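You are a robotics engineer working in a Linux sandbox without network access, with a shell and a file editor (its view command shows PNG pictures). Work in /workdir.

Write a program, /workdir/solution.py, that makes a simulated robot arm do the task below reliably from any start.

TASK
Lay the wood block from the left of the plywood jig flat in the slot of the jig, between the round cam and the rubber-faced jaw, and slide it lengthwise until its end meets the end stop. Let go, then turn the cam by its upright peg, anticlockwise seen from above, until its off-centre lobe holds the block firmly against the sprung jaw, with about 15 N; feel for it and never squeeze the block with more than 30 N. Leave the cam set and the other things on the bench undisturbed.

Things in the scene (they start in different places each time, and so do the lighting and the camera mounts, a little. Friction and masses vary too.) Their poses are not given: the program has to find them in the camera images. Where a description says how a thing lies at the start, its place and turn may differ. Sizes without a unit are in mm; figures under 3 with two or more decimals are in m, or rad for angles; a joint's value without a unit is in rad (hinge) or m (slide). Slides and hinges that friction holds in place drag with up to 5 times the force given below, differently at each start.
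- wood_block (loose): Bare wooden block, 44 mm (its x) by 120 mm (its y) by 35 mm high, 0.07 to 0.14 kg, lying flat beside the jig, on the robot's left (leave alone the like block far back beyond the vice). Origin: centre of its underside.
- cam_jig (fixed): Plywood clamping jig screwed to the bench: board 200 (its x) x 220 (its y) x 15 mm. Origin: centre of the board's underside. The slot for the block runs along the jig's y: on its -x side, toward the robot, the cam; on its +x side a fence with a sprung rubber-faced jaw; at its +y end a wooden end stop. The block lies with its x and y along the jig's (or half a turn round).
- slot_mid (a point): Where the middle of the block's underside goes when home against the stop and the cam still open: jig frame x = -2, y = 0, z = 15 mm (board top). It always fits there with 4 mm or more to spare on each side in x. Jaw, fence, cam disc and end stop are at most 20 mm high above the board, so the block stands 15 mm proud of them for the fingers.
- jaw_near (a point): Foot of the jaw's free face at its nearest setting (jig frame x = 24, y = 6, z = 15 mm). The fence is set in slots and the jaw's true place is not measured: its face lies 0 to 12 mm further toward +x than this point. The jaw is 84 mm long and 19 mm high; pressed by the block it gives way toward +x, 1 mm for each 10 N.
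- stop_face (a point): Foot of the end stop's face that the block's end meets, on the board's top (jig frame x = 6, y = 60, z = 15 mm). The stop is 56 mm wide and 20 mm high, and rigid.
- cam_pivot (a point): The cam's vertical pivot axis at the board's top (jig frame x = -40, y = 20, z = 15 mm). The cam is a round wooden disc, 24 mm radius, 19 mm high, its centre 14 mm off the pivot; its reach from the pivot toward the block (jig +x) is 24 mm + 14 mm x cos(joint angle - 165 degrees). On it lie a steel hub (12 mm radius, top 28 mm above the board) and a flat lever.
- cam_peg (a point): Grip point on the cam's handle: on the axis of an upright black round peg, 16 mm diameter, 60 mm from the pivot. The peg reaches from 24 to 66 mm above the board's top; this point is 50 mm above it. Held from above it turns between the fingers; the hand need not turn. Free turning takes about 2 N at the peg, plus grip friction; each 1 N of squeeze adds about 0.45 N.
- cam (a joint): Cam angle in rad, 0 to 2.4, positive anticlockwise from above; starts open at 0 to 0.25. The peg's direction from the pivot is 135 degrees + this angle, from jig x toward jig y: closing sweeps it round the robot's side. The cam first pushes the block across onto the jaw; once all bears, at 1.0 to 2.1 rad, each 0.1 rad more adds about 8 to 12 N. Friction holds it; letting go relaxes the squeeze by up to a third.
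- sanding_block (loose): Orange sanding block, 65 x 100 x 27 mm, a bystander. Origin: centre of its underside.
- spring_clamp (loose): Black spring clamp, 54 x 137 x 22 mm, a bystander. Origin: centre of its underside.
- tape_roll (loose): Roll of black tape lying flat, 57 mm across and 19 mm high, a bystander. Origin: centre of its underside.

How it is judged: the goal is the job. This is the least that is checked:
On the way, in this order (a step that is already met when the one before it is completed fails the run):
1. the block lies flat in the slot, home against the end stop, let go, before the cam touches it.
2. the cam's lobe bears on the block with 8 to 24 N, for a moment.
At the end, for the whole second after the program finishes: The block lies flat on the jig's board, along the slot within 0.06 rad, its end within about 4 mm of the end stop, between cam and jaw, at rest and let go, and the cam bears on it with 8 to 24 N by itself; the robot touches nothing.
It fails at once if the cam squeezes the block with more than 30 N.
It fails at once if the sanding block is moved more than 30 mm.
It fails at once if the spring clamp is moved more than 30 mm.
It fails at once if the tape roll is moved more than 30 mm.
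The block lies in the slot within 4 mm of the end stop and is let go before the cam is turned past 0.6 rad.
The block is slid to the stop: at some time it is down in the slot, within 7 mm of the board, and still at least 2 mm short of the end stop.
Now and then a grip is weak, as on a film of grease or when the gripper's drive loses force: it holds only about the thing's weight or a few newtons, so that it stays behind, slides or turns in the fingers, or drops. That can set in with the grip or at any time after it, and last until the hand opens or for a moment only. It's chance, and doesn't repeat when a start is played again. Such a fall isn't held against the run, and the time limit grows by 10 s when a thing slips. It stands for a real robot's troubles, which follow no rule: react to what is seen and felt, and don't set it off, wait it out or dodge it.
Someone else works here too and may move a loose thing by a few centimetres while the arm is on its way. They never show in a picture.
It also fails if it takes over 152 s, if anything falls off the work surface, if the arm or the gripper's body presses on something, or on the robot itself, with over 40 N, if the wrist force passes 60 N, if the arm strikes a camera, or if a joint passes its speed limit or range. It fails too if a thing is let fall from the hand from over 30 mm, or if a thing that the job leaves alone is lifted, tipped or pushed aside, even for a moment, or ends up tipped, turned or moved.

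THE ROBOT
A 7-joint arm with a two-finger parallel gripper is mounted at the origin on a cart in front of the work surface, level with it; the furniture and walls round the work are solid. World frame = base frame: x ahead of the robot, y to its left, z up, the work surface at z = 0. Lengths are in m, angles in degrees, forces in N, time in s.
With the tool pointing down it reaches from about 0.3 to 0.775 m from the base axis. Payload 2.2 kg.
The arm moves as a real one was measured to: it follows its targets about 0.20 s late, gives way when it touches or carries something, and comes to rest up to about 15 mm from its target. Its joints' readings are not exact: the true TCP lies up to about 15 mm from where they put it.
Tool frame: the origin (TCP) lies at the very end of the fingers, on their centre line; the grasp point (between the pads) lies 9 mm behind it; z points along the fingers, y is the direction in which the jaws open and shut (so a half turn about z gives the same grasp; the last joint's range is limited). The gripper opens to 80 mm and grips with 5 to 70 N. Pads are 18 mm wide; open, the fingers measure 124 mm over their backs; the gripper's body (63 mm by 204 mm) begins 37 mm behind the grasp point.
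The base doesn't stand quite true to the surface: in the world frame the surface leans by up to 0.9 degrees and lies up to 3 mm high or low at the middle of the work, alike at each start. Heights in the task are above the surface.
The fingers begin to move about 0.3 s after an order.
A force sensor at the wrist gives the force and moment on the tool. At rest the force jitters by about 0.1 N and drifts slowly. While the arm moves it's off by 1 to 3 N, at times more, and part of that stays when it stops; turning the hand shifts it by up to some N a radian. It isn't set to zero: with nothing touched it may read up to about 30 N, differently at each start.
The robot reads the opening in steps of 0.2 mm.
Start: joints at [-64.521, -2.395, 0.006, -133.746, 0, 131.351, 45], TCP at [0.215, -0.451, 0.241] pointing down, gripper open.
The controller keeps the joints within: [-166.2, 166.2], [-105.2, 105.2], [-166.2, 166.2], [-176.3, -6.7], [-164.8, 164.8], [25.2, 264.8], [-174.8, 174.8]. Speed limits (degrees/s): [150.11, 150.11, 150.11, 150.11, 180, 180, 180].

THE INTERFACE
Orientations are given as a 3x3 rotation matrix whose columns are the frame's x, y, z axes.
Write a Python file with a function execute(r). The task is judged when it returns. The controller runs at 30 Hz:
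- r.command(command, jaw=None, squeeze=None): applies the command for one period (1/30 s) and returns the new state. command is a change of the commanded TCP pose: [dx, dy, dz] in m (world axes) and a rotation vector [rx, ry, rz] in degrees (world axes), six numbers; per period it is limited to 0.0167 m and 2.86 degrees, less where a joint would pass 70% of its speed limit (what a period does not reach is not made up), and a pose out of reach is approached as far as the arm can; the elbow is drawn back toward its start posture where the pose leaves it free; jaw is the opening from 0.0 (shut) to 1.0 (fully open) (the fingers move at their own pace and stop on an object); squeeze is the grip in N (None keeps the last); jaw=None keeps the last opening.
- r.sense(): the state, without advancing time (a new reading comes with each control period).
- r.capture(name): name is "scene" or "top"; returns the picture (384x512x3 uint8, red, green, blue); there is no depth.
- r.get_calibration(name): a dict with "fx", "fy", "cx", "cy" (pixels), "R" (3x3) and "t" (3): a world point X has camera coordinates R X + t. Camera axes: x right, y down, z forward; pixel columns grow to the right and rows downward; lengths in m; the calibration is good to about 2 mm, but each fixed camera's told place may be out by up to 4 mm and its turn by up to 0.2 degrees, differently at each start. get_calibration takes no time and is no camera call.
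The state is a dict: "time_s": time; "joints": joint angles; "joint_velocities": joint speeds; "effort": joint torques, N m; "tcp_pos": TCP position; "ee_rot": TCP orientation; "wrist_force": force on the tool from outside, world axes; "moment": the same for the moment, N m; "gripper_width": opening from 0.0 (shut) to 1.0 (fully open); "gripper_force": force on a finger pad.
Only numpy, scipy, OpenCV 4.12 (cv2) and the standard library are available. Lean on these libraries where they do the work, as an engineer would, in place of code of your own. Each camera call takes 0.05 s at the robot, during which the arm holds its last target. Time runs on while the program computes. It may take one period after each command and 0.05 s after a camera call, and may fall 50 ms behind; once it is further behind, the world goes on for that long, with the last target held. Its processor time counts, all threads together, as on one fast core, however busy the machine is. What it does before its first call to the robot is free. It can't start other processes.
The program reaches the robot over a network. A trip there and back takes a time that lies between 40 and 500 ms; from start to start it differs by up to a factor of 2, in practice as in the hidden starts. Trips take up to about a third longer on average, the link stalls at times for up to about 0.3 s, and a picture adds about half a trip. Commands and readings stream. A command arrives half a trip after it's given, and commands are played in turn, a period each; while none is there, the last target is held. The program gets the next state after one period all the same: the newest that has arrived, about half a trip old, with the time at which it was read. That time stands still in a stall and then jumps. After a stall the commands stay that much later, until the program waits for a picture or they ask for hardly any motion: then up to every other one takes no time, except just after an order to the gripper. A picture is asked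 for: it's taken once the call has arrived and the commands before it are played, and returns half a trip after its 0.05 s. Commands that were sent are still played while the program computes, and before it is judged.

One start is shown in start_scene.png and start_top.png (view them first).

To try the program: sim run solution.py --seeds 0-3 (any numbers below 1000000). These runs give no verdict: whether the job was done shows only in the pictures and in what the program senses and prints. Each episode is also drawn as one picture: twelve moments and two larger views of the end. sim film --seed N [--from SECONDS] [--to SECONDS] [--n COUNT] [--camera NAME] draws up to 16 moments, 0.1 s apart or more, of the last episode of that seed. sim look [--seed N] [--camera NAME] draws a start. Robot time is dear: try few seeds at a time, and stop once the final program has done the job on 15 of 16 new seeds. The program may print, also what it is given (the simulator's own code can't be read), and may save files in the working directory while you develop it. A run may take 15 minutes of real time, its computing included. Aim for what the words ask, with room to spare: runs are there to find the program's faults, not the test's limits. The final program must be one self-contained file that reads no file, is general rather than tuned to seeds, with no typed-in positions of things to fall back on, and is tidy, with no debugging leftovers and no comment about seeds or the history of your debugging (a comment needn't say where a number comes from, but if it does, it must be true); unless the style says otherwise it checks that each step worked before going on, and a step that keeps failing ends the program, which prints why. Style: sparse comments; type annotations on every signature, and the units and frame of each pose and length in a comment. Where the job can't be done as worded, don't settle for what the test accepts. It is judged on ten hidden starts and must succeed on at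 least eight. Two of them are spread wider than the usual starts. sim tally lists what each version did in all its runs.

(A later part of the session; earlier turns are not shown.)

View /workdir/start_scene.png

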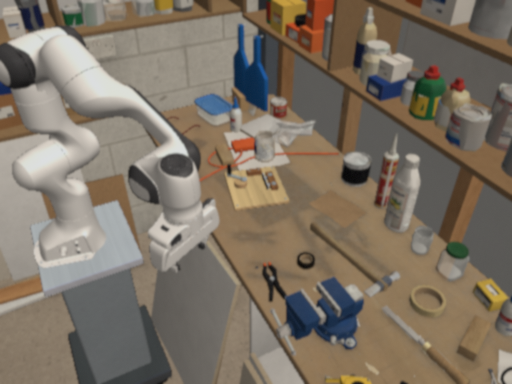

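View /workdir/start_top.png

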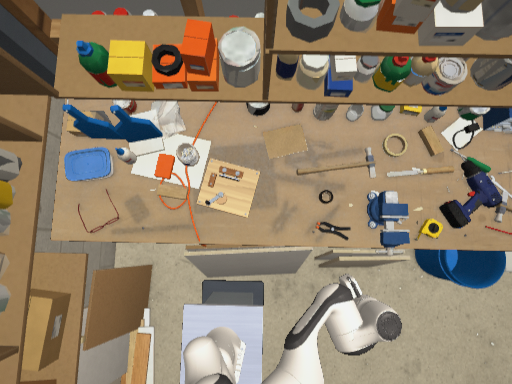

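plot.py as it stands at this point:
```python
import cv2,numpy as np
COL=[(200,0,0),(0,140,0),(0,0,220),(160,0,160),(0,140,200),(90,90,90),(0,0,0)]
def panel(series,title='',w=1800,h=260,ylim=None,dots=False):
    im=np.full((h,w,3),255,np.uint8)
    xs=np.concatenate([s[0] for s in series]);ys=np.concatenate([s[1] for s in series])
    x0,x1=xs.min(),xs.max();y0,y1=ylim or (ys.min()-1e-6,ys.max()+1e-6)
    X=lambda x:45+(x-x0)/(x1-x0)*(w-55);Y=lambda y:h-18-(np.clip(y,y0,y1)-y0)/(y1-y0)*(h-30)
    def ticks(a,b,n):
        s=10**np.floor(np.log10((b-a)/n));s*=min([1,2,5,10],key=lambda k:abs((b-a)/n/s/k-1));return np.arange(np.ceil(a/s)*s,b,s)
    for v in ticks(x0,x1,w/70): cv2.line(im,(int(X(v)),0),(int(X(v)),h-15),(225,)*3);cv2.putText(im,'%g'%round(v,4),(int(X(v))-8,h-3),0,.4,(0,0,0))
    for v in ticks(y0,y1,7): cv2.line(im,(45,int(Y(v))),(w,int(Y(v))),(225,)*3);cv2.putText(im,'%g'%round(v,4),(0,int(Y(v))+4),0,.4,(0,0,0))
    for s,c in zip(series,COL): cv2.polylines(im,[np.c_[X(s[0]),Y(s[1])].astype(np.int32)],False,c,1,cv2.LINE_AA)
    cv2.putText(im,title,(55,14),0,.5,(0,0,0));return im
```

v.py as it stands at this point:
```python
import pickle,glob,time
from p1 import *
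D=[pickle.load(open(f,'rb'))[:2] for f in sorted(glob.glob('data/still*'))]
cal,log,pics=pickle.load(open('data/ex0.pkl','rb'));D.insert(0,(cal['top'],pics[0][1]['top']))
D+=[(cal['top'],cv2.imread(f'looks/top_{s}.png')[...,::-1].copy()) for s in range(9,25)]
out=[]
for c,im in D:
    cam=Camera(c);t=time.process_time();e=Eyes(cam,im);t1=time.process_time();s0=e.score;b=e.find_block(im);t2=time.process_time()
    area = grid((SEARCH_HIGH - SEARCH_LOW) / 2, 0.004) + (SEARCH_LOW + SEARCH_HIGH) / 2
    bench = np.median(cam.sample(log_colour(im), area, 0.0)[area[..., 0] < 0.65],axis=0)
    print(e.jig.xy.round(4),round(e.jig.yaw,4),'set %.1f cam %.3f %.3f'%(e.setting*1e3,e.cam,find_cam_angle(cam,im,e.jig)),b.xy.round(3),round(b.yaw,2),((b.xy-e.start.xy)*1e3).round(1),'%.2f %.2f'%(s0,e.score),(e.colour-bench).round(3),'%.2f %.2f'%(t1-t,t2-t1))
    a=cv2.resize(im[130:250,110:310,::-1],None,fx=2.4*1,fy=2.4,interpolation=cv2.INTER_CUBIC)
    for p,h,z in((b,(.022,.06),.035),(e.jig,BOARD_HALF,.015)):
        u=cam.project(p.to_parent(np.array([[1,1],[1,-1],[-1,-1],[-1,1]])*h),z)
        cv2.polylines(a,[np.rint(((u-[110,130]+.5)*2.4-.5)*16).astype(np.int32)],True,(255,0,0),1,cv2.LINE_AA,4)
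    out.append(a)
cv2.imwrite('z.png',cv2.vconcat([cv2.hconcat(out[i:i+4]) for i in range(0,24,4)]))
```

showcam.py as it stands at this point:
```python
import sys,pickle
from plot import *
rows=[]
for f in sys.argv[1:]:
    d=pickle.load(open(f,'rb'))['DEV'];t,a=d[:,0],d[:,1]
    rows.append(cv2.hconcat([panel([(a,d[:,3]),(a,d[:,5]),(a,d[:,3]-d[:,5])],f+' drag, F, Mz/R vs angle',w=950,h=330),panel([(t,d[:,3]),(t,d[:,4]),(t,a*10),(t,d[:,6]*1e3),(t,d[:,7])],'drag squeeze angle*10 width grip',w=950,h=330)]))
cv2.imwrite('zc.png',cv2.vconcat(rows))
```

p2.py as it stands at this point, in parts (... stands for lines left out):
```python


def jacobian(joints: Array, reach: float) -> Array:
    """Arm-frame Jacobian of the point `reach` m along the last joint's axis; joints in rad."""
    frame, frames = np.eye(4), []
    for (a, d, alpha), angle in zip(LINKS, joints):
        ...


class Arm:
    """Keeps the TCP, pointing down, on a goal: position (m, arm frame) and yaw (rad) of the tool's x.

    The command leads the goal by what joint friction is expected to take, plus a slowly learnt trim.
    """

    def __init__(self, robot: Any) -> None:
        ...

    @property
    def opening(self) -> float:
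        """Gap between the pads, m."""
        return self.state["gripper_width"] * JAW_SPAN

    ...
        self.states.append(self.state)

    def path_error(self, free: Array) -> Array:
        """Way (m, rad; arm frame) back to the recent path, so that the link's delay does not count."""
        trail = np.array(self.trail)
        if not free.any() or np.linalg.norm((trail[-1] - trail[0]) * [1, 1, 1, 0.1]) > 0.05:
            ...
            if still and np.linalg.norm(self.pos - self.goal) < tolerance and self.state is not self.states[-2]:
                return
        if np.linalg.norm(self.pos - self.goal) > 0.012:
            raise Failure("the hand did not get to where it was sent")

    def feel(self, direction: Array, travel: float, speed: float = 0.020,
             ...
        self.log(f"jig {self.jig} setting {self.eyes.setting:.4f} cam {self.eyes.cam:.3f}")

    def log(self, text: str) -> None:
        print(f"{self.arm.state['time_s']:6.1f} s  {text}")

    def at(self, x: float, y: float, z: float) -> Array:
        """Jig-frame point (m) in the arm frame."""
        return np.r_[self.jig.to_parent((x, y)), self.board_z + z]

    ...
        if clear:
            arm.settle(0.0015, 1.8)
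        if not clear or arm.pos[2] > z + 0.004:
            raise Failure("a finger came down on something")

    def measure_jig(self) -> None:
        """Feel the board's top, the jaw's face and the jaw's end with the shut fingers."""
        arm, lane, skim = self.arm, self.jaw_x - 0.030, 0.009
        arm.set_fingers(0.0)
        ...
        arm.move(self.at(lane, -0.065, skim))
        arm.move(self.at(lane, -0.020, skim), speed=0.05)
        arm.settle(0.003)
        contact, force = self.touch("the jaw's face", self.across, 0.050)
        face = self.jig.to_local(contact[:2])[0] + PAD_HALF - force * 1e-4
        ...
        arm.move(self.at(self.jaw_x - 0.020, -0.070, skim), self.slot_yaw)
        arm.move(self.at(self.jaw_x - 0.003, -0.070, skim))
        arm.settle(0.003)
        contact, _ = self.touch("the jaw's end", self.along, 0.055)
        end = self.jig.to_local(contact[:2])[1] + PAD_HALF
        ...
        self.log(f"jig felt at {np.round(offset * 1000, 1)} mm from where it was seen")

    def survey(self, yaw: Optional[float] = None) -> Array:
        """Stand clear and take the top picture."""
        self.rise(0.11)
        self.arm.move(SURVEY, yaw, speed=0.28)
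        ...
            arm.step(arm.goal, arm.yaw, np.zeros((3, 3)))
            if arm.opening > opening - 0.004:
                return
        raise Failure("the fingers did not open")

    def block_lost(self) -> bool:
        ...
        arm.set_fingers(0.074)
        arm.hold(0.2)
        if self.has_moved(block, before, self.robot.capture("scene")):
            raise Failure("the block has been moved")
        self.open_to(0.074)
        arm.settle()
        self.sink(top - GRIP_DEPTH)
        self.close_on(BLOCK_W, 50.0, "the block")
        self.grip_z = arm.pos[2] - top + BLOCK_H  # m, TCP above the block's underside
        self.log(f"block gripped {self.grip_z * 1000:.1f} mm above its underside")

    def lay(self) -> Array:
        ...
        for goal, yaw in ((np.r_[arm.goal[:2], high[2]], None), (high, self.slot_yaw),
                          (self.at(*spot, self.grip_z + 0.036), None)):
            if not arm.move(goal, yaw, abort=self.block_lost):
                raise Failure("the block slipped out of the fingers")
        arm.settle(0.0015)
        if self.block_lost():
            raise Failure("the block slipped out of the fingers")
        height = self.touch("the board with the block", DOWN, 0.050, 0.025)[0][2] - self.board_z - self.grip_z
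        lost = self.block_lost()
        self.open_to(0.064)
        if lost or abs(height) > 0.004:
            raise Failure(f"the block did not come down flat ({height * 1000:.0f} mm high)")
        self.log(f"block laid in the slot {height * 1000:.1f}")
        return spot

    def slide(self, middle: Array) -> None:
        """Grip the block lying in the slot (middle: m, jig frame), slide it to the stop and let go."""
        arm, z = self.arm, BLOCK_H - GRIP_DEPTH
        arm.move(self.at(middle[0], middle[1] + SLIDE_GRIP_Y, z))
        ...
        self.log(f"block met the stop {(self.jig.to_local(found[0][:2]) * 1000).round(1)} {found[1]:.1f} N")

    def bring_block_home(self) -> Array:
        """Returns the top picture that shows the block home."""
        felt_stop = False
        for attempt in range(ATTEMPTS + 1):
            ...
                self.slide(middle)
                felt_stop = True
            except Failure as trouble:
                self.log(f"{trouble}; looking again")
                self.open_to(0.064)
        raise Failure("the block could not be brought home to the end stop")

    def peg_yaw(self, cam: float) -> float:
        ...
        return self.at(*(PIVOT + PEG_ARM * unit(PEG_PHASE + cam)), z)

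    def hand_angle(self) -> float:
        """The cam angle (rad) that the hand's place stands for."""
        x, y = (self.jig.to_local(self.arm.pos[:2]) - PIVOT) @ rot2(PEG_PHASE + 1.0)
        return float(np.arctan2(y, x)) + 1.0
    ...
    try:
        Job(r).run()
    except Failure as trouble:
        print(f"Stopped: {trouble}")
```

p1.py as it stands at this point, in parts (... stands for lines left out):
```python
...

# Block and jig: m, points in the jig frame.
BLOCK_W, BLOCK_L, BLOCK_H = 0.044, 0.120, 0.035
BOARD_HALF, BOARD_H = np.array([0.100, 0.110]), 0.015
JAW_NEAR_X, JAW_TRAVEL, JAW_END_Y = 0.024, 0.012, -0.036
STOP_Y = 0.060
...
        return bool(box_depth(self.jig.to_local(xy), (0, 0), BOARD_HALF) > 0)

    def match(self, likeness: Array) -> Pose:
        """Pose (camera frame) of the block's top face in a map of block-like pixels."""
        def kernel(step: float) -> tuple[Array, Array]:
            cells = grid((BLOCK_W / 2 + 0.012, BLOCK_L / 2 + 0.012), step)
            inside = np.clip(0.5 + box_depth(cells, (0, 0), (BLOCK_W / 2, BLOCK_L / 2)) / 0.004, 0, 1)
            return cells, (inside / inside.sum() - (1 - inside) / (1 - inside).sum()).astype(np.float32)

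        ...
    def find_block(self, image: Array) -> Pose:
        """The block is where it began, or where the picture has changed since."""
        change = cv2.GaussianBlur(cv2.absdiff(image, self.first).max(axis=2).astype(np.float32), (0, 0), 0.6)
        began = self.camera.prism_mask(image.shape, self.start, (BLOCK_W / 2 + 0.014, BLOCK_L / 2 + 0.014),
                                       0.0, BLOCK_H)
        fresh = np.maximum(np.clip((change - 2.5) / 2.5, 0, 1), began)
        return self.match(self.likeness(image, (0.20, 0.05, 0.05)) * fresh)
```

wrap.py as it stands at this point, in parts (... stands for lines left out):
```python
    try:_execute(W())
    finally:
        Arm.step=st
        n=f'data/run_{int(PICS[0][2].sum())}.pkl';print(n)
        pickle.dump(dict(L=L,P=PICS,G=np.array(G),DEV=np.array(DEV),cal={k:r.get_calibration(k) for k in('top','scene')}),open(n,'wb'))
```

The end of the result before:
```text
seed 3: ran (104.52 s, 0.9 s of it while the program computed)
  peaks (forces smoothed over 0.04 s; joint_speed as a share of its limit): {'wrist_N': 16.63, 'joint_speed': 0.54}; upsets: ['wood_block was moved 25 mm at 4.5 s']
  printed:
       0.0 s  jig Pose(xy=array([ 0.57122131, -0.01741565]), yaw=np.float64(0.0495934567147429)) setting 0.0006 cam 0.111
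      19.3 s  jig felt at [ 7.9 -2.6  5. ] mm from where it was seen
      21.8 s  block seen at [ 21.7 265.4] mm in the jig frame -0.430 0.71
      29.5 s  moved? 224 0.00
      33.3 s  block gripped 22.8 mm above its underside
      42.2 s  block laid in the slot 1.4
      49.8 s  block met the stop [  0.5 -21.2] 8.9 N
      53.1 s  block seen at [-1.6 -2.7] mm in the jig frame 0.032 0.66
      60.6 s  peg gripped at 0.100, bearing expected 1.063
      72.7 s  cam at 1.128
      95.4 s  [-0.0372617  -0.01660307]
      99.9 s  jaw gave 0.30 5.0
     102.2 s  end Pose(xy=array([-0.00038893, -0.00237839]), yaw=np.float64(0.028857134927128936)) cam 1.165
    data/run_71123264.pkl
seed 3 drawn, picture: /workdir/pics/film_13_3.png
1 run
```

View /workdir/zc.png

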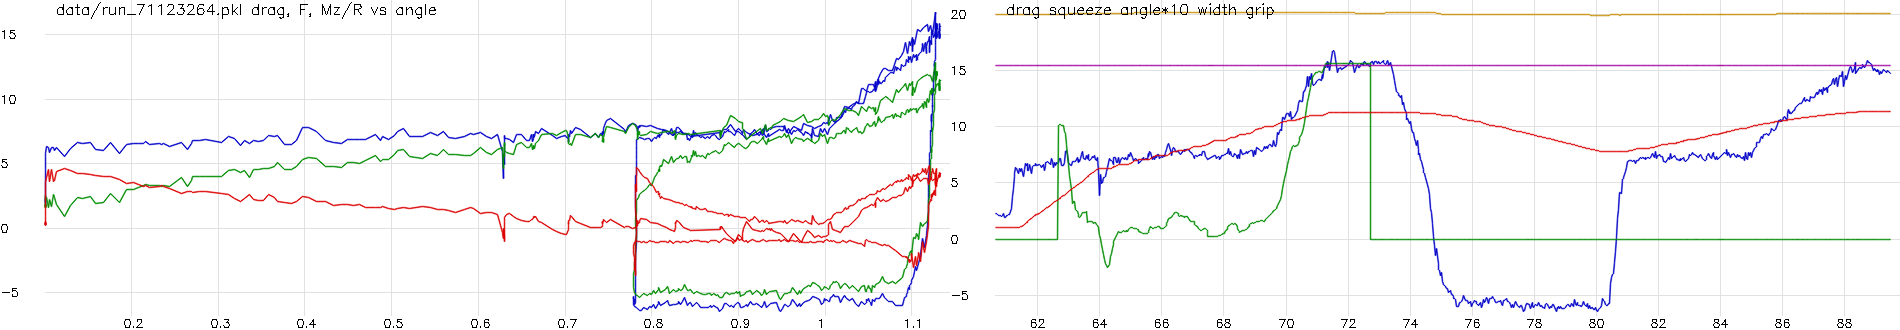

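```bash
cd /workdir; cat > v.py <<'E'
import pickle
from plot import *
D=pickle.load(open('data/run_71123264.pkl','rb'));S=[l[2] for l in D['L']]
g=lambda k:np.array([s[k] for s in S]);t=g('time_s');P=g('tcp_pos');F=g('wrist_force');R=g('ee_rot');M=g('moment')
a=.0496;u=np.array([np.cos(a),np.sin(a),0]);w=np.array([-u[1],u[0],0]);rows=[]
for t0,t1,d in((11.5,15,u),(96,101,u),(17,20,w),(46,50.5,w)):
    m=(t>t0)&(t<t1);x=P[m]@d*1e3;f=-(F[m]-F[m][:5].mean(0))@d;k=x>x.max()-4
    print(x.max(),P[m][x.argmax()],np.degrees(R[m][x.argmax()][:,2]))
    rows.append(panel([(x[k],f[k])],str(t0),w=900,h=350))
cv2.imwrite('z.png',cv2.vconcat([cv2.hconcat(rows[:2]),cv2.hconcat(rows[2:])]))
E
python3 v.py
```

View /workdir/z.png

```text
594.0622007419144 [ 0.59664383 -0.03727056  0.02940233] [-1.97610543e+00 -1.77728643e-02 -5.72616891e+01]
554.2232854165815 [ 0.55678361 -0.03782956  0.10596741] [ 4.72812905e-02 -5.61538661e-02 -5.72957325e+01]
-93.49637518734873 [ 0.60396975 -0.06363001  0.02918605] [  0.28472108  -0.78932227 -57.28963479]
-69.73955633552902 [ 0.58055699 -0.04100617  0.04444186] [  0.17742308  -0.79633662 -57.28997049]
```

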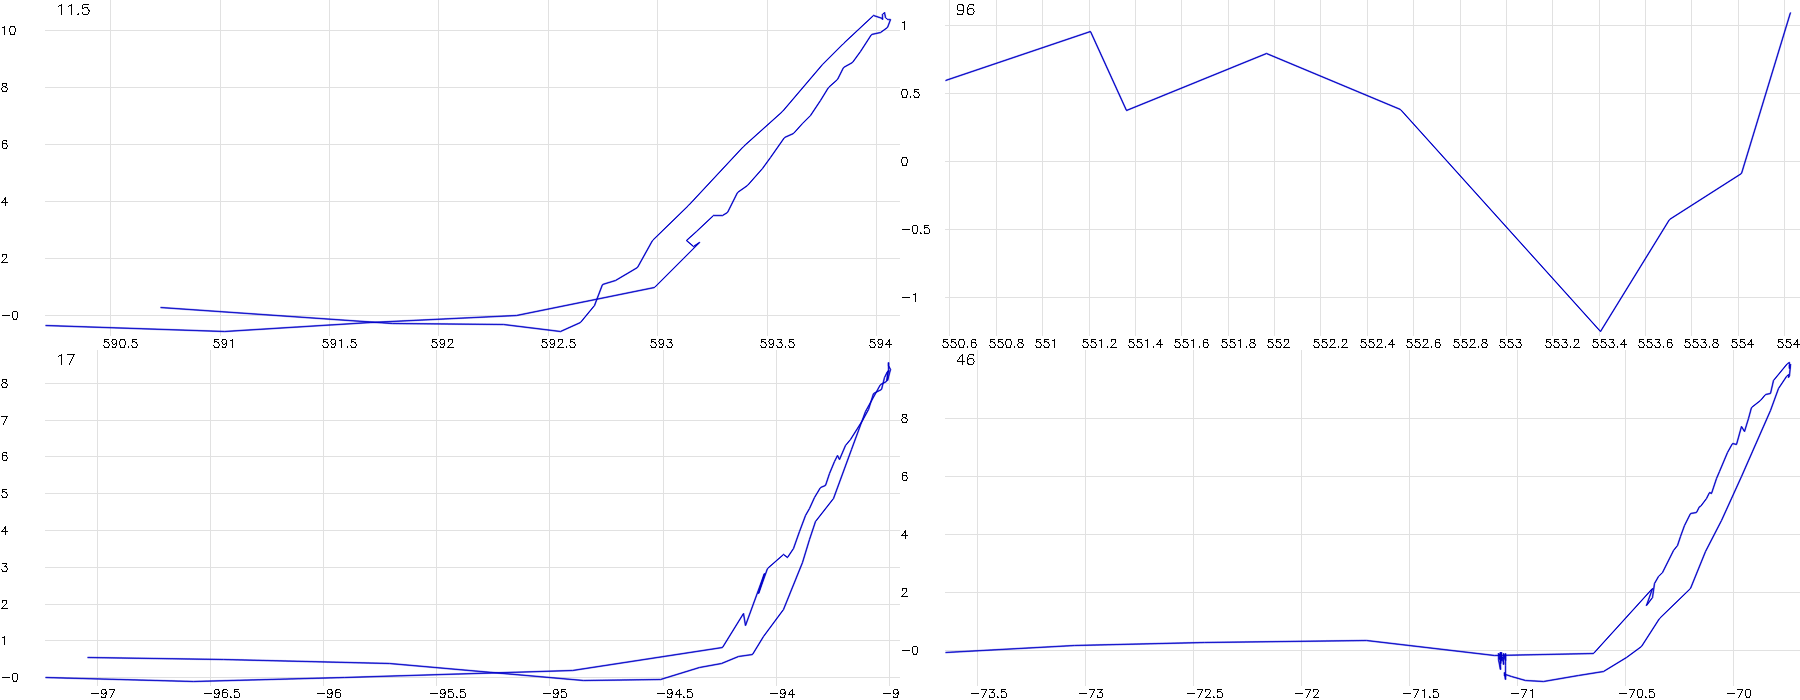

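```bash
cd /workdir; sed -i '/self.score = -fit.fun/d' p1.py; cat > p2.py <<'E'


# ---------------------------------------------------------------- arm

PERIOD = 1 / 30
JAW_SPAN, PAD_HALF, PAD_BEHIND_TCP = 0.080, 0.009, 0.009  # m
UP, DOWN = np.array([0.0, 0.0, 1.0]), np.array([0.0, 0.0, -1.0])
# Projections onto the directions in which position errors are corrected.
FREE, LEVEL, BOUND = np.eye(3), np.diag([1.0, 1.0, 0.0]), np.zeros((3, 3))

# Modified Denavit-Hartenberg rows (a m, d m, alpha degrees).
LINKS = [(0, 0.333, 0), (0, 0, -90), (0, 0.316, 90), (0.0825, 0, 90),
         (-0.0825, 0.384, -90), (0, 0, 90), (0.088, 0, 90)]
FLANGE_REACH, TCP_REACH = 0.107, 0.2194  # m along the last joint's axis
# The arm's give: springs at the joints (N m/rad) and the flange (N/m, N m/rad), and joint friction (N m).
JOINT_SPRINGS = np.diag([40.0, 30, 50, 25, 35, 25, 10])
FLANGE_SPRINGS = np.diag([400.0, 400, 400, 15, 15, 15])
JOINT_FRICTION = 0.95 * np.array([0.8, 1.3, 0.5, 0.8, 0.9, 0.58, 0.39])
SAG = 1.6  # N of weight at the hand that the controller does not carry
ELBOW_RETURN = 0.042  # share of the third joint's angle that the controller takes back each period


def jacobian(joints: Array, reach: float) -> Array:
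    """Arm-frame Jacobian of the point `reach` m along the last joint's axis; joints in rad."""
    frame, frames = np.eye(4), []
    for (a, d, alpha), angle in zip(LINKS, joints):
        ca, sa, c, s = np.cos(np.radians(alpha)), np.sin(np.radians(alpha)), np.cos(angle), np.sin(angle)
        frame = frame @ [[c, -s, 0, a], [s * ca, c * ca, -sa, -sa * d], [s * sa, c * sa, ca, ca * d], [0, 0, 0, 1]]
        frames.append(frame)
    axes, origins = np.array(frames)[:, :3, 2], np.array(frames)[:, :3, 3]
    return np.hstack([np.cross(axes, origins[-1] + reach * axes[-1] - origins), axes]).T


def limited(vector: Array, length: float) -> Array:
    return vector * min(1.0, length / max(np.linalg.norm(vector), 1e-12))


class Arm:
    """Keeps the TCP, pointing down, on a goal: position (m, arm frame) and yaw (rad) of the tool's x.

    The command leads the goal by the give that joint friction and the load will take up.
    """

    def __init__(self, robot: Any) -> None:
        self.robot = robot
        self.state = robot.sense()
        self.states = deque([self.state] * 30, maxlen=30)  # distinct readings, also across a stall
        self.sent_pos, self.sent_rot = self.pos.copy(), Rotation.from_matrix(self.state["ee_rot"])
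        self.goal, self.yaw = self.pos.copy(), self.measured_yaw
        self.trail = deque([np.r_[self.goal, self.yaw]] * 30, maxlen=30)
        self.lead, self.trim = np.zeros(6), np.zeros(6)  # m and rad, arm frame
        self.sliding = np.zeros(7)  # -1 to 1: the way each joint is meant to slide
        self.push = np.zeros(3)  # N, arm frame: force the hand is to exert
        self.finger_order: dict = {}

    @property
    def pos(self) -> Array:
        """Measured TCP: m, arm frame."""
        return np.asarray(self.state["tcp_pos"])

    @property
    def measured_yaw(self) -> float:
        return float(np.arctan2(self.state["ee_rot"][1][0], self.state["ee_rot"][0][0]))

    @property
    def opening(self) -> float:
        """Gap between the pads, m."""
        return self.state["gripper_width"] * JAW_SPAN

    def mean(self, key: str, count: int) -> Array:
        return np.mean([state[key] for state in list(self.states)[-count:]], axis=0)

    def set_fingers(self, opening: float, squeeze: Optional[float] = None) -> None:
        """Order an opening (m) and a grip (N) with the next step."""
        self.finger_order = {"jaw": opening / JAW_SPAN, "squeeze": squeeze}

    def step(self, goal: Array, yaw: float, free: Array = FREE) -> None:
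        """Run one period toward a goal (m, arm frame)."""
        joints = np.radians(self.state["joints"])
        tcp, flange = jacobian(joints, TCP_REACH), jacobian(joints, FLANGE_REACH)
        inverse = np.linalg.pinv(tcp)
        advance = np.r_[goal - self.goal, 0, 0, yaw - self.yaw]
        self.goal, self.yaw = np.array(goal, float), yaw
        self.trail.append(np.r_[goal, yaw])
        error = self.path_error(free)
        self.trim += 0.15 * PERIOD * error

        turns = inverse @ (advance + 1.5 * PERIOD * error)
        turns -= ELBOW_RETURN * joints[2] * (np.eye(7) - inverse @ tcp)[:, 2]
        self.sliding = np.clip(self.sliding + turns / 0.001, -1, 1)
        torques = (SAG * UP + self.push) @ tcp[:3] + JOINT_FRICTION * self.sliding
        springs = JOINT_SPRINGS + flange.T @ FLANGE_SPRINGS @ flange
        self.lead += 0.4 * (tcp @ np.linalg.solve(springs, torques) - self.lead)

        shift = self.lead + self.trim
        move = limited(goal + shift[:3] - self.sent_pos, 0.016)
        turn = Rotation.from_rotvec(shift[3:]) * Rotation.from_euler("xz", [np.pi, yaw]) * self.sent_rot.inv()
        turn = limited(turn.as_rotvec(), np.radians(2.8))
        self.sent_pos, self.sent_rot = self.sent_pos + move, Rotation.from_rotvec(turn) * self.sent_rot
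        self.state = self.robot.command([*move, *np.degrees(turn)], **self.finger_order)
        self.finger_order = {}
        if self.state["time_s"] > self.states[-1]["time_s"]:
            self.states.append(self.state)

    def path_error(self, free: Array) -> Array:
        """Way (m, rad; arm frame) back to the recent path, so that the link's delay does not count."""
        trail, weights = np.array(self.trail), [1, 1, 1, 0.1]
        if not free.any() or np.linalg.norm((trail[-1] - trail[0]) * weights) > 0.05:
            return np.zeros(6)
        errors = trail[4:20] - np.r_[self.pos, self.measured_yaw]
        errors[:, 3] = wrap_half(errors[:, 3])
        error = errors[np.linalg.norm(errors * weights, axis=1).argmin()]
        tilt = np.cross(np.asarray(self.state["ee_rot"])[:, 2], DOWN)
        return np.r_[free @ limited(error[:3], 0.006), limited(np.r_[tilt[:2], error[3]], 0.02)]

    def hold(self, seconds: float, free: Array = FREE) -> None:
        for _ in range(round(seconds / PERIOD)):
            self.step(self.goal, self.yaw, free)

    def wait_for(self, condition: Callable[[], bool], seconds: float, free: Array = FREE) -> bool:
        for _ in range(round(seconds / PERIOD)):
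            self.step(self.goal, self.yaw, free)
            if condition():
                return True
        return False

    def move(self, goal: Array, yaw: Optional[float] = None, speed: float = 0.26, free: Array = FREE,
             abort: Callable[[], bool] = lambda: False) -> bool:
        """Go straight to a goal (m, arm frame) at a mean speed (m/s); False if `abort` cut it short."""
        start, start_yaw = self.goal, self.yaw
        yaw = start_yaw if yaw is None else yaw
        distance = np.linalg.norm(goal - start)
        seconds = max(distance / speed, 2.8 * np.sqrt(distance), abs(yaw - start_yaw) / 0.9, 0.2)
        for u in np.linspace(0, 1, int(seconds / PERIOD) + 2)[1:]:
            blend = u * u * (3 - 2 * u)
            self.step(start + blend * (goal - start), start_yaw + blend * (yaw - start_yaw), free)
            if abort():
                return False
        return True

    def settle(self, tolerance: float = 0.002, patience: float = 2.5) -> None:
        """Wait (s) for the hand to rest within a tolerance (m) of its goal."""
        def there() -> bool:
            still = np.linalg.norm(self.pos - self.states[-5]["tcp_pos"]) < 0.0012
            return still and np.linalg.norm(self.pos - self.goal) < tolerance

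        if not self.wait_for(there, patience) and np.linalg.norm(self.pos - self.goal) > 0.012:
            raise Failure("the hand did not get to where it was sent")

    def touch(self, what: str, direction: Array, travel: float, speed: float = 0.020,
              threshold: float = 4.0) -> Array:
        """Advance up to `travel` m until something pushes back; the TCP there (m, arm frame), unloaded."""
        sideways = FREE - np.outer(direction, direction)
        zero, start = self.mean("wrist_force", 6), self.goal

        def resistance() -> float:
            return float((zero - self.mean("wrist_force", 3)) @ direction)

        for distance in np.arange(0, travel + 0.9 * speed, speed * PERIOD):
            self.step(start + min(distance, travel) * direction, self.yaw,
                      sideways if resistance() < threshold / 2 else BOUND)
            if resistance() > threshold:
                self.hold(0.3, BOUND)
                if resistance() > threshold:
                    contact = self.mean("tcp_pos", 3) - 1e-4 * resistance() * direction  # contacts give 0.1 mm/N
                    self.move(self.goal + direction * ((contact - self.goal) @ direction), free=BOUND)
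                    return contact
        raise Failure(f"{what} was not felt")

    def sink(self, z: float) -> None:
        """Lower the open fingers round something, to a height (m, arm frame)."""
        zero = self.mean("wrist_force", 6)[2]
        clear = self.move(np.r_[self.goal[:2], z], speed=0.04, abort=lambda: self.mean("wrist_force", 4)[2] > zero + 6)
        if clear:
            self.settle(0.0015, 1.8)
        if not clear or self.pos[2] > z + 0.004:
            raise Failure("a finger came down on something")

    def grip(self, squeeze: float) -> float:
        """Shut the fingers with a force (N); the gap (m) at which they stop."""
        def stopped() -> bool:
            earlier = self.states[-6]["gripper_width"] * JAW_SPAN
            return self.opening < before - 0.002 and abs(self.opening - earlier) < 0.0003

        before = self.opening
        self.set_fingers(0.0, squeeze)
        self.wait_for(stopped, 2.5, BOUND)
        return self.opening

    def release(self, opening: float) -> None:
        """Open the fingers to a gap (m) and stop pushing."""
        self.set_fingers(opening)
        opened = self.wait_for(lambda: self.opening > opening - 0.003, 3.0, BOUND)
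        self.push = np.zeros(3)
        if not opened:
            raise Failure("the fingers did not open")


# ---------------------------------------------------------------- task

SURVEY = np.array([0.28, 0.18, 0.20])  # m, arm frame: from here the arm hides the work from neither camera
TRAVEL_Z = 0.110  # m, TCP above the board
CARRY_Z = 0.080  # m, block's underside above the board: clears the peg
GRIP_Z = 0.023  # m, TCP above the block's underside: the fingers clear the jaw and the cam disc
HOME_Y = STOP_Y - BLOCK_L / 2  # m, jig frame: the block's middle when home
LAY_SHORT = 0.030  # m short of the end stop
SLIDE_GRIP_Y = -0.018  # m from the block's middle: the fingers clear the cam's hub
BLOCK_GRIP, PEG_GRIP = 50.0, 20.0  # N
DRAG_PER_SQUEEZE = 0.45  # N at the peg for each N on the block
HELD_SQUEEZE = 18.0  # N while the peg is held; letting go relaxes it by up to a third
MAX_DRAG = 27.0  # N at the peg
ATTEMPTS = 5


class Job:
    def __init__(self, robot: Any) -> None:
        self.robot, self.arm = robot, Arm(robot)
        self.scene = Camera(robot.get_calibration("scene"))
        self.eyes = Eyes(Camera(robot.get_calibration("top")), robot.capture("top"))
        self.jaw_x = JAW_NEAR_X + self.eyes.setting  # m, jig frame
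        # The jig's pose and the height of its board's top: m, arm frame. measure_jig corrects both.
        self.jig, self.board_z = Pose(self.eyes.jig.xy.copy(), self.eyes.jig.yaw), BOARD_H
        self.slot_yaw = self.jig.yaw + np.pi / 2
        self.across, self.along = np.r_[unit(self.jig.yaw), 0], np.r_[unit(self.slot_yaw), 0]
        self.wrist_zero: Optional[tuple[Array, Array]] = None  # N and N m with the hand at the peg
        self.drags = np.full(300, np.nan)  # N at the peg, for each 0.01 rad the cam has passed

    def log(self, text: str) -> None:
        print(f"{self.arm.state['time_s']:6.1f} s  {text}")

    def at(self, x: float, y: float, z: float) -> Array:
        """Jig-frame point (m) in the arm frame."""
        return np.r_[self.jig.to_parent((x, y)), self.board_z + z]

    def rise(self) -> None:
        if self.arm.goal[2] < self.board_z + TRAVEL_Z:
            self.arm.move(np.r_[self.arm.goal[:2], self.board_z + TRAVEL_Z])

    def survey(self, yaw: Optional[float] = None) -> Array:
        """Stand clear and take the top picture."""
        self.rise()
        self.arm.move(SURVEY, yaw)
        return self.robot.capture("top")

    def measure_jig(self) -> None:
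        """Feel the board's top, the jaw's face and the jaw's end with the shut fingers."""
        arm, lane, skim = self.arm, self.jaw_x - 0.030, 0.009  # m, jig frame
        self.rise()
        arm.set_fingers(0.0, 40.0)
        arm.move(self.at(lane, -0.065, TRAVEL_Z), self.jig.yaw)
        arm.move(self.at(lane, -0.065, 0.028))
        arm.settle(0.004)
        self.board_z = arm.touch("the board", DOWN, 0.060, 0.022)[2]

        arm.move(self.at(lane, -0.065, skim))
        arm.move(self.at(lane, -0.020, skim), speed=0.05)
        arm.settle(0.003)
        face = self.jig.to_local(arm.touch("the jaw's face", self.across, 0.055)[:2])[0] + PAD_HALF
        self.jig.xy = self.jig.to_parent((face - self.jaw_x, 0.0))

        arm.move(self.at(self.jaw_x - 0.026, -0.030, skim))
        arm.move(self.at(self.jaw_x - 0.020, -0.070, skim), self.slot_yaw)
        arm.move(self.at(self.jaw_x - 0.001, -0.070, skim))
        arm.settle(0.003)
        end = self.jig.to_local(arm.touch("the jaw's end", self.along, 0.060)[:2])[1] + PAD_HALF
        self.jig.xy = self.jig.to_parent((0.0, end - JAW_END_Y))
        arm.move(arm.goal - 0.006 * self.along)

        offset = np.r_[self.jig.xy - self.eyes.jig.xy, self.board_z - BOARD_H]
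        self.log(f"jig felt {np.round(offset * 1000, 1)} mm from where it was seen")
        if np.abs(offset).max() > 0.028:
            raise Failure("what was felt does not fit the picture")

    # ---- the block

    def in_jig(self, block: Pose) -> Pose:
        """A camera-frame pose in the jig frame."""
        return Pose(self.eyes.jig.to_local(block.xy), wrap_half(block.yaw - self.eyes.jig.yaw))

    def in_slot(self, block: Pose, short: float) -> bool:
        """Whether the block (camera frame) is seen in the slot, at most `short` m from the stop."""
        local = self.in_jig(block)
        between = PIVOT[0] + HUB_R - 0.005 < local.xy[0] - BLOCK_W / 2 < self.jaw_x - BLOCK_W + 0.005
        return between and -short < local.xy[1] - HOME_Y < 0.004 and abs(local.yaw) < 0.15

    def has_moved(self, block: Pose, before: Array, after: Array) -> bool:
        """Compare two scene pictures where the block (camera frame) shows from under the hand."""
        floor = BOARD_H * self.eyes.on_board(block.xy)
        tip = floor + BLOCK_H + 0.010  # m above the bench
        patch = self.scene.prism_mask(after.shape, block, BLOCK_HALF + 0.006, floor, floor + BLOCK_H)
        patch &= ~self.scene.prism_mask(after.shape, block, (0.075, 0.022), tip - 0.008, tip + 0.06)
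        patch &= ~self.scene.prism_mask(after.shape, block, (0.112, 0.042), tip + 0.036, tip + 0.40)
        rows, cols = np.nonzero(patch)
        changed = [np.sum(np.abs(after[rows, cols].astype(int) - before[rows + i, cols + j]).max(axis=1) > 10)
                   for i in (-1, 0, 1) for j in (-1, 0, 1)]
        return min(changed) > 0.10 * len(rows)

    def block_lost(self) -> bool:
        return self.arm.opening < BLOCK_H - 0.004

    def grip_block(self) -> None:
        """Shut on the block. One that leans on something is moved to the bare board, to be tried again."""
        width = self.arm.grip(BLOCK_GRIP)
        if BLOCK_W + 0.003 < width < BLOCK_W + 0.016:
            self.set_down(np.array([self.jaw_x - 0.040, -0.070]))
            raise Failure("the block lay askew")
        if abs(width - BLOCK_W) > 0.003:
            self.arm.release(max(0.064, width))
            raise Failure(f"the fingers shut to {width * 1000:.0f} mm, not on the block's width")

    def pick(self, block: Pose) -> None:
        """Feel for the top of the block (camera frame), check that it is still there, and grip its middle."""
        arm = self.arm
        before = self.robot.capture("scene")
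        xy = block.xy + self.jig.xy - self.eyes.jig.xy  # m, arm frame
        top = self.board_z + BLOCK_H - BOARD_H * (not self.eyes.on_board(block.xy))
        near_jig = box_depth(self.in_jig(block).xy, (0, 0), BOARD_HALF) > -BLOCK_L / 2
        above = 0.045 if near_jig else 0.020
        arm.set_fingers(0.0, 40.0)
        arm.move(np.r_[xy, self.board_z + TRAVEL_Z], block.yaw + np.pi / 2)
        arm.move(np.r_[xy, top + above])
        arm.settle(0.003)
        top = arm.touch("the block's top", DOWN, above + 0.020)[2]
        arm.move(np.r_[xy, top + 0.010])
        arm.hold(0.3)
        arm.set_fingers(0.074)
        arm.hold(0.2)
        if self.has_moved(block, before, self.robot.capture("scene")):
            raise Failure("the block has been moved")
        arm.release(0.074)
        arm.settle()
        arm.sink(top - BLOCK_H + GRIP_Z)
        self.grip_block()
        self.log("block gripped")

    def set_down(self, spot: Array) -> None:
        """Carry the block until its middle is over a spot (m, jig frame), lower it by feel and let go."""
        arm = self.arm
        arm.push = 1.0 * UP
        high = self.at(*spot, GRIP_Z + CARRY_Z)
        route = (np.r_[arm.goal[:2], high[2]], None), (high, self.slot_yaw), (self.at(*spot, GRIP_Z + 0.036), None)
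        try:
            if all(arm.move(goal, yaw, abort=self.block_lost) for goal, yaw in route):
                arm.settle(0.0015)
            if self.block_lost():
                raise Failure("the block slipped out of the fingers")
            height = arm.touch("the board under the block", DOWN, 0.052, 0.025)[2] - self.board_z - GRIP_Z
            if self.block_lost() or abs(height) > 0.005:
                raise Failure(f"the block did not come down flat ({height * 1000:.0f} mm high)")
        finally:
            arm.push = np.zeros(3)
            if not self.block_lost():
                arm.release(0.066)

    def slide(self, middle: Array) -> None:
        """Grip the block lying in the slot (middle: m, jig frame), slide it to the stop and let go."""
        arm, grip_y = self.arm, middle[1] + SLIDE_GRIP_Y
        arm.move(self.at(middle[0], grip_y, GRIP_Z))
        arm.settle(0.002, 1.5)
        self.grip_block()
        try:
            arm.move(self.at(self.jaw_x - BLOCK_W / 2 - 0.0025, grip_y, GRIP_Z), free=LEVEL)
            arm.hold(0.4, BOUND)
            contact = arm.touch("the end stop", self.along, HOME_Y - middle[1] + 0.028, 0.018, 6.0)
            arm.push = 2.5 * self.along
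            arm.hold(0.2, BOUND)
        finally:
            arm.release(0.060)
        beyond = self.jig.to_local(contact[:2])[1] - SLIDE_GRIP_Y - HOME_Y
        self.log(f"end stop felt {beyond * 1000:+.1f} mm from where it was expected")

    def bring_block_home(self) -> Array:
        """Returns the top picture that shows the block home."""
        arm, picture = self.arm, self.survey()
        for _ in range(ATTEMPTS):
            block = self.eyes.find_block(picture)
            try:
                if self.in_slot(block, 0.055):
                    middle = self.in_jig(block).xy
                    arm.set_fingers(0.070)
                    arm.move(self.at(middle[0], middle[1] + SLIDE_GRIP_Y, TRAVEL_Z), self.slot_yaw)
                    arm.move(self.at(middle[0], middle[1] + SLIDE_GRIP_Y, BLOCK_H + 0.015))
                    arm.settle()
                    arm.sink(self.board_z + GRIP_Z)
                else:
                    middle = np.array([(PIVOT[0] + HUB_R + self.jaw_x) / 2, HOME_Y - LAY_SHORT])
                    self.pick(block)
                    self.set_down(middle)
                    self.log("block laid in the slot")
                self.slide(middle)
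            except Failure as trouble:
                self.log(f"{trouble}; looking again")
                picture = self.survey()
                continue
            picture = self.survey(self.peg_yaw(self.eyes.cam))
            if self.in_slot(self.eyes.find_block(picture), 0.006):
                return picture
            self.log("the block is not seen at the end stop")
        raise Failure("the block could not be brought home to the end stop")

    # ---- the cam

    def peg_yaw(self, cam: float) -> float:
        """Hand yaw (rad, arm frame) at which the pads face along the peg's path."""
        return self.jig.yaw + PEG_PHASE + cam - np.pi

    def peg_point(self, cam: float, z: float = PEG_GRIP_Z - PAD_BEHIND_TCP) -> Array:
        """Point (m, arm frame) on the peg's axis, z m above the board."""
        return self.at(*(PIVOT + PEG_ARM * unit(PEG_PHASE + cam)), z)

    def peg_tangent(self, cam: float) -> Array:
        return np.r_[unit(self.jig.yaw + PEG_PHASE + cam + np.pi / 2), 0]

    def hand_angle(self) -> float:
        """The cam angle (rad) that the hand's place stands for."""
        x, y = (self.jig.to_local(self.arm.pos[:2]) - PIVOT) @ rot2(PEG_PHASE + 1.0)
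        return float(np.arctan2(y, x)) + 1.0

    def drag(self, count: int) -> float:
        """The hand's whole torque on the cam, its twist on the peg included, as N at the peg."""
        force = self.wrist_zero[0] - self.arm.mean("wrist_force", count)
        moment = self.wrist_zero[1] - self.arm.mean("moment", count)
        return float(force @ self.peg_tangent(self.hand_angle()) + moment[2] / PEG_ARM)

    def feel_squeeze(self) -> float:
        """Squeeze on the block (N), from how far the drag has risen over that of free turning."""
        index = int(np.clip(self.hand_angle() / 0.01, 0, len(self.drags) - 1))
        self.drags[index] = self.drag(3)
        behind = self.drags[:max(index - 20, 0)]
        behind = behind[np.isfinite(behind)][-22:]
        return (self.drag(9) - np.median(behind)) / DRAG_PER_SQUEEZE if len(behind) >= 8 else 0.0

    def grip_peg(self, cam: float) -> None:
        arm = self.arm
        arm.set_fingers(0.050)
        arm.move(self.peg_point(cam, TRAVEL_Z), self.peg_yaw(cam))
        arm.move(self.peg_point(cam, PEG_TOP_Z + 0.012))
        arm.settle()
        arm.sink(self.peg_point(cam)[2])
        if self.wrist_zero is None:
            arm.hold(0.3)
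            self.wrist_zero = arm.mean("wrist_force", 9), arm.mean("moment", 9)
        if abs(arm.grip(PEG_GRIP) - PEG_D) > 0.003:
            arm.release(0.050)
            raise Failure("the fingers missed the peg")

    def turn_cam(self) -> float:
        """Turn the gripped peg until the squeeze is felt, and let go; the cam angle (rad) reached."""
        arm = self.arm
        bearing = LOBE_PHASE - np.arccos((self.jaw_x - BLOCK_W - PIVOT[0] - DISC_R) / DISC_OFFSET)
        # The goal stays just ahead of the peg; what `wanted` runs further ahead is applied as force.
        wanted = ahead = self.hand_angle()
        resting, rate = 0, 0.0
        try:
            while True:
                angle, squeeze = self.hand_angle(), self.feel_squeeze()
                if abs(arm.opening - PEG_D) > 0.003:
                    raise Failure("the peg slipped in the fingers")
                if angle > 2.35 or self.drag(9) > MAX_DRAG or wanted > angle + 1.1:
                    raise Failure(f"the cam stands at {angle:.2f} rad without bearing as it should")
                if resting == 1 and squeeze > HELD_SQUEEZE - 1.5:
                    self.log(f"cam at {angle:.2f} rad, squeezing with about {squeeze:.1f} N")
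                    return angle
                if resting:
                    resting -= 1
                elif squeeze > HELD_SQUEEZE - 30 * rate - 0.3:  # the squeeze still grows while the link catches up
                    resting = 36
                else:
                    rate = 0.25 if angle < bearing - 0.45 else 0.09 if squeeze < 11 else 0.05
                    wanted += rate * PERIOD
                    ahead = max(ahead, min(wanted, angle + 0.7 * rate + 0.02))
                    arm.push = 30.0 * (wanted - ahead) * self.peg_tangent(ahead)
                arm.step(self.peg_point(ahead), self.peg_yaw(ahead), BOUND)
        finally:
            arm.push = np.zeros(3)
            arm.move(np.r_[arm.pos[:2], arm.goal[2]], free=BOUND)
            arm.release(max(0.050, arm.opening))

    def set_cam(self, picture: Array) -> None:
        for _ in range(ATTEMPTS):
            reached = None
            try:
                self.grip_peg(find_cam_angle(self.eyes.camera, picture, self.eyes.jig))
                reached = self.turn_cam()
            except Failure as trouble:
                self.log(f"{trouble}; looking again")
            picture = self.survey()
            if not self.in_slot(self.eyes.find_block(picture), 0.007):
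                raise Failure("the block is no longer seen at the end stop")
            seen = find_cam_angle(self.eyes.camera, picture, self.eyes.jig)
            if reached is not None and seen > reached - 0.08:
                self.log(f"done: block seen home, cam seen at {seen:.2f} rad")
                return
        raise Failure("the cam could not be set")

    def run(self) -> None:
        try:
            self.measure_jig()
        except Failure as trouble:
            self.log(f"{trouble}; feeling again")
            self.measure_jig()
        self.set_cam(self.bring_block_home())


def execute(r: Any) -> None:
    try:
        Job(r).run()
    except Failure as trouble:
        print(f"Stopped: {trouble}")
E
python3 - <<'E'
s=open('p1.py').read()
s=s.replace("BOARD_HALF, BOARD_H =","BLOCK_HALF = np.array([BLOCK_W, BLOCK_L]) / 2\nBOARD_HALF, BOARD_H =")
s=s.replace("(BLOCK_W / 2 + 0.012, BLOCK_L / 2 + 0.012)","BLOCK_HALF + 0.012").replace("(BLOCK_W / 2, BLOCK_L / 2)","BLOCK_HALF")
s=s.replace("""(BLOCK_W / 2 + 0.014, BLOCK_L / 2 + 0.014),
                                       0.0, BLOCK_H)""","BLOCK_HALF + 0.014, 0.0, BLOCK_H)")
open('p1.py','w').write(s)
E
cat > wrap.py <<'E'

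DEV=[]
_execute=execute
def execute(r):
    import pickle
    L=[];PICS=[];G=[]
    class W:
        def command(s,c,**k):
            st=r.command(c,**k);L.append((c,k,st));return st
        def capture(s,n):
            im=r.capture(n);PICS.append((n,len(L),im));return im
        def __getattr__(s,a): return getattr(r,a)
    st=Arm.step;fs=Job.feel_squeeze;fb=Eyes.find_block
    def step(self,goal,yaw,*a,**k):
        st(self,goal,yaw,*a,**k);G.append(np.r_[goal,yaw,self.sent_pos,self.sent_rot.as_rotvec(),self.lead,self.trim,self.sliding])
    def feel(s):
        q=fs(s);a=s.arm;DEV.append((a.state['time_s'],s.hand_angle(),0,s.drag(1),q,(s.wrist_zero[0]-a.state['wrist_force'])@s.peg_tangent(s.hand_angle()),a.opening,a.state['gripper_force']));return q
    def find(s,im):
        b=fb(s,im);print('      [seen',(s.jig.to_local(b.xy)*1e3).round(1),round(wrap_half(b.yaw-s.jig.yaw),3),'setting %.1f]'%(s.setting*1e3));return b
    Arm.step=step;Job.feel_squeeze=feel;Eyes.find_block=find
    try:_execute(W())
    finally:
        Arm.step=st;Job.feel_squeeze=fs;Eyes.find_block=fb
        n=f'data/run_{int(PICS[0][2].sum())}.pkl';print(n)
        pickle.dump(dict(L=L,P=PICS,G=np.array(G),DEV=np.array(DEV),cal={k:r.get_calibration(k) for k in('top','scene')}),open(n,'wb'))
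E
mkdir -p old; mv data/run_* old/; cat p1.py p2.py > solution.py; cat solution.py wrap.py > dev.py; sim run dev.py --seeds 4-7; python3 showcam.py $(ls -tr data/run_*)
```

View /workdir/zc.png

```text
seed 4: ran (87.4 s, 0.81 s of it while the program computed)
  peaks (forces smoothed over 0.04 s; joint_speed as a share of its limit): {'wrist_N': 16.61, 'joint_speed': 0.55}
  printed:
      21.3 s  jig felt [ 10.9 -12.2   7.7] mm from where it was seen
          [seen [-265.3  294.5] 0.409 setting 6.0]
      38.7 s  block gripped
      47.5 s  block laid in the slot
      55.6 s  end stop felt -9.2 mm from where it was expected
          [seen [ 6.1 -2.6] 0.026 setting 6.0]
      80.7 s  cam at 1.52 rad, squeezing with about 17.1 N
          [seen [ 8.  -2.1] 0.024 setting 6.0]
      84.7 s  done: block seen home, cam seen at 1.55 rad
    data/run_68299691.pkl
seed 5: ran (82.26 s, 0.82 s of it while the program computed)
  peaks (forces smoothed over 0.04 s; joint_speed as a share of its limit): {'wrist_N': 15.17, 'joint_speed': 0.57}
  printed:
      18.7 s  jig felt [ 6.7 -9.1  7.1] mm from where it was seen
          [seen [-142.7  447.6] 0.111 setting 0.0]
      33.5 s  block gripped
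      42.2 s  block laid in the slot
      49.5 s  end stop felt -6.5 mm from where it was expected
          [seen [ 0.6 -2.3] 0.017 setting 0.0]
      76.2 s  cam at 1.13 rad, squeezing with about 16.9 N
          [seen [ 3.6 -2.1] 0.044 setting 0.0]
      80.1 s  done: block seen home, cam seen at 1.13 rad
    data/run_67439874.pkl
seed 6: ran (85.99 s, 0.86 s of it while the program computed)
  peaks (forces smoothed over 0.04 s; joint_speed as a share of its limit): {'wrist_N': 17.64, 'joint_speed': 0.54}
  printed:
      19.3 s  jig felt [ 7.7 -7.2  5.3] mm from where it was seen
          [seen [-71.6 325.7] 0.816 setting 10.6]
      34.0 s  block gripped
      42.1 s  block laid in the slot
      49.8 s  end stop felt -3.5 mm from where it was expected
          [seen [ 9.4 -2.4] 0.018 setting 10.6]
      80.0 s  cam at 1.97 rad, squeezing with about 20.2 N
          [seen [13.3 -1.9] 0.032 setting 10.6]
      83.8 s  done: block seen home, cam seen at 1.98 rad
    data/run_66610469.pkl
seed 7: ran (81.55 s, 0.8 s of it while the program computed)
  peaks (forces smoothed over 0.04 s; joint_speed as a share of its limit): {'wrist_N': 15.46, 'joint_speed': 0.56}
  printed:
      19.5 s  jig felt [ 8.8 -8.5  7. ] mm from where it was seen
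          [seen [-143.2  354.6] -0.317 setting 1.8]
      34.7 s  block gripped
      43.0 s  block laid in the slot
      50.7 s  end stop felt -5.9 mm from where it was expected
          [seen [ 1.3 -2. ] 0.037 setting 1.8]
      75.3 s  cam at 1.27 rad, squeezing with about 17.0 N
          [seen [ 3.5 -1.7] 0.062 setting 1.8]
      79.2 s  done: block seen home, cam seen at 1.29 rad
    data/run_68923395.pkl
seed 4 drawn, picture: /workdir/pics/film_17_4.png
seed 5 drawn, picture: /workdir/pics/film_17_5.png
seed 6 drawn, picture: /workdir/pics/film_17_6.png
seed 7 drawn, picture: /workdir/pics/film_17_7.png
4 run
```

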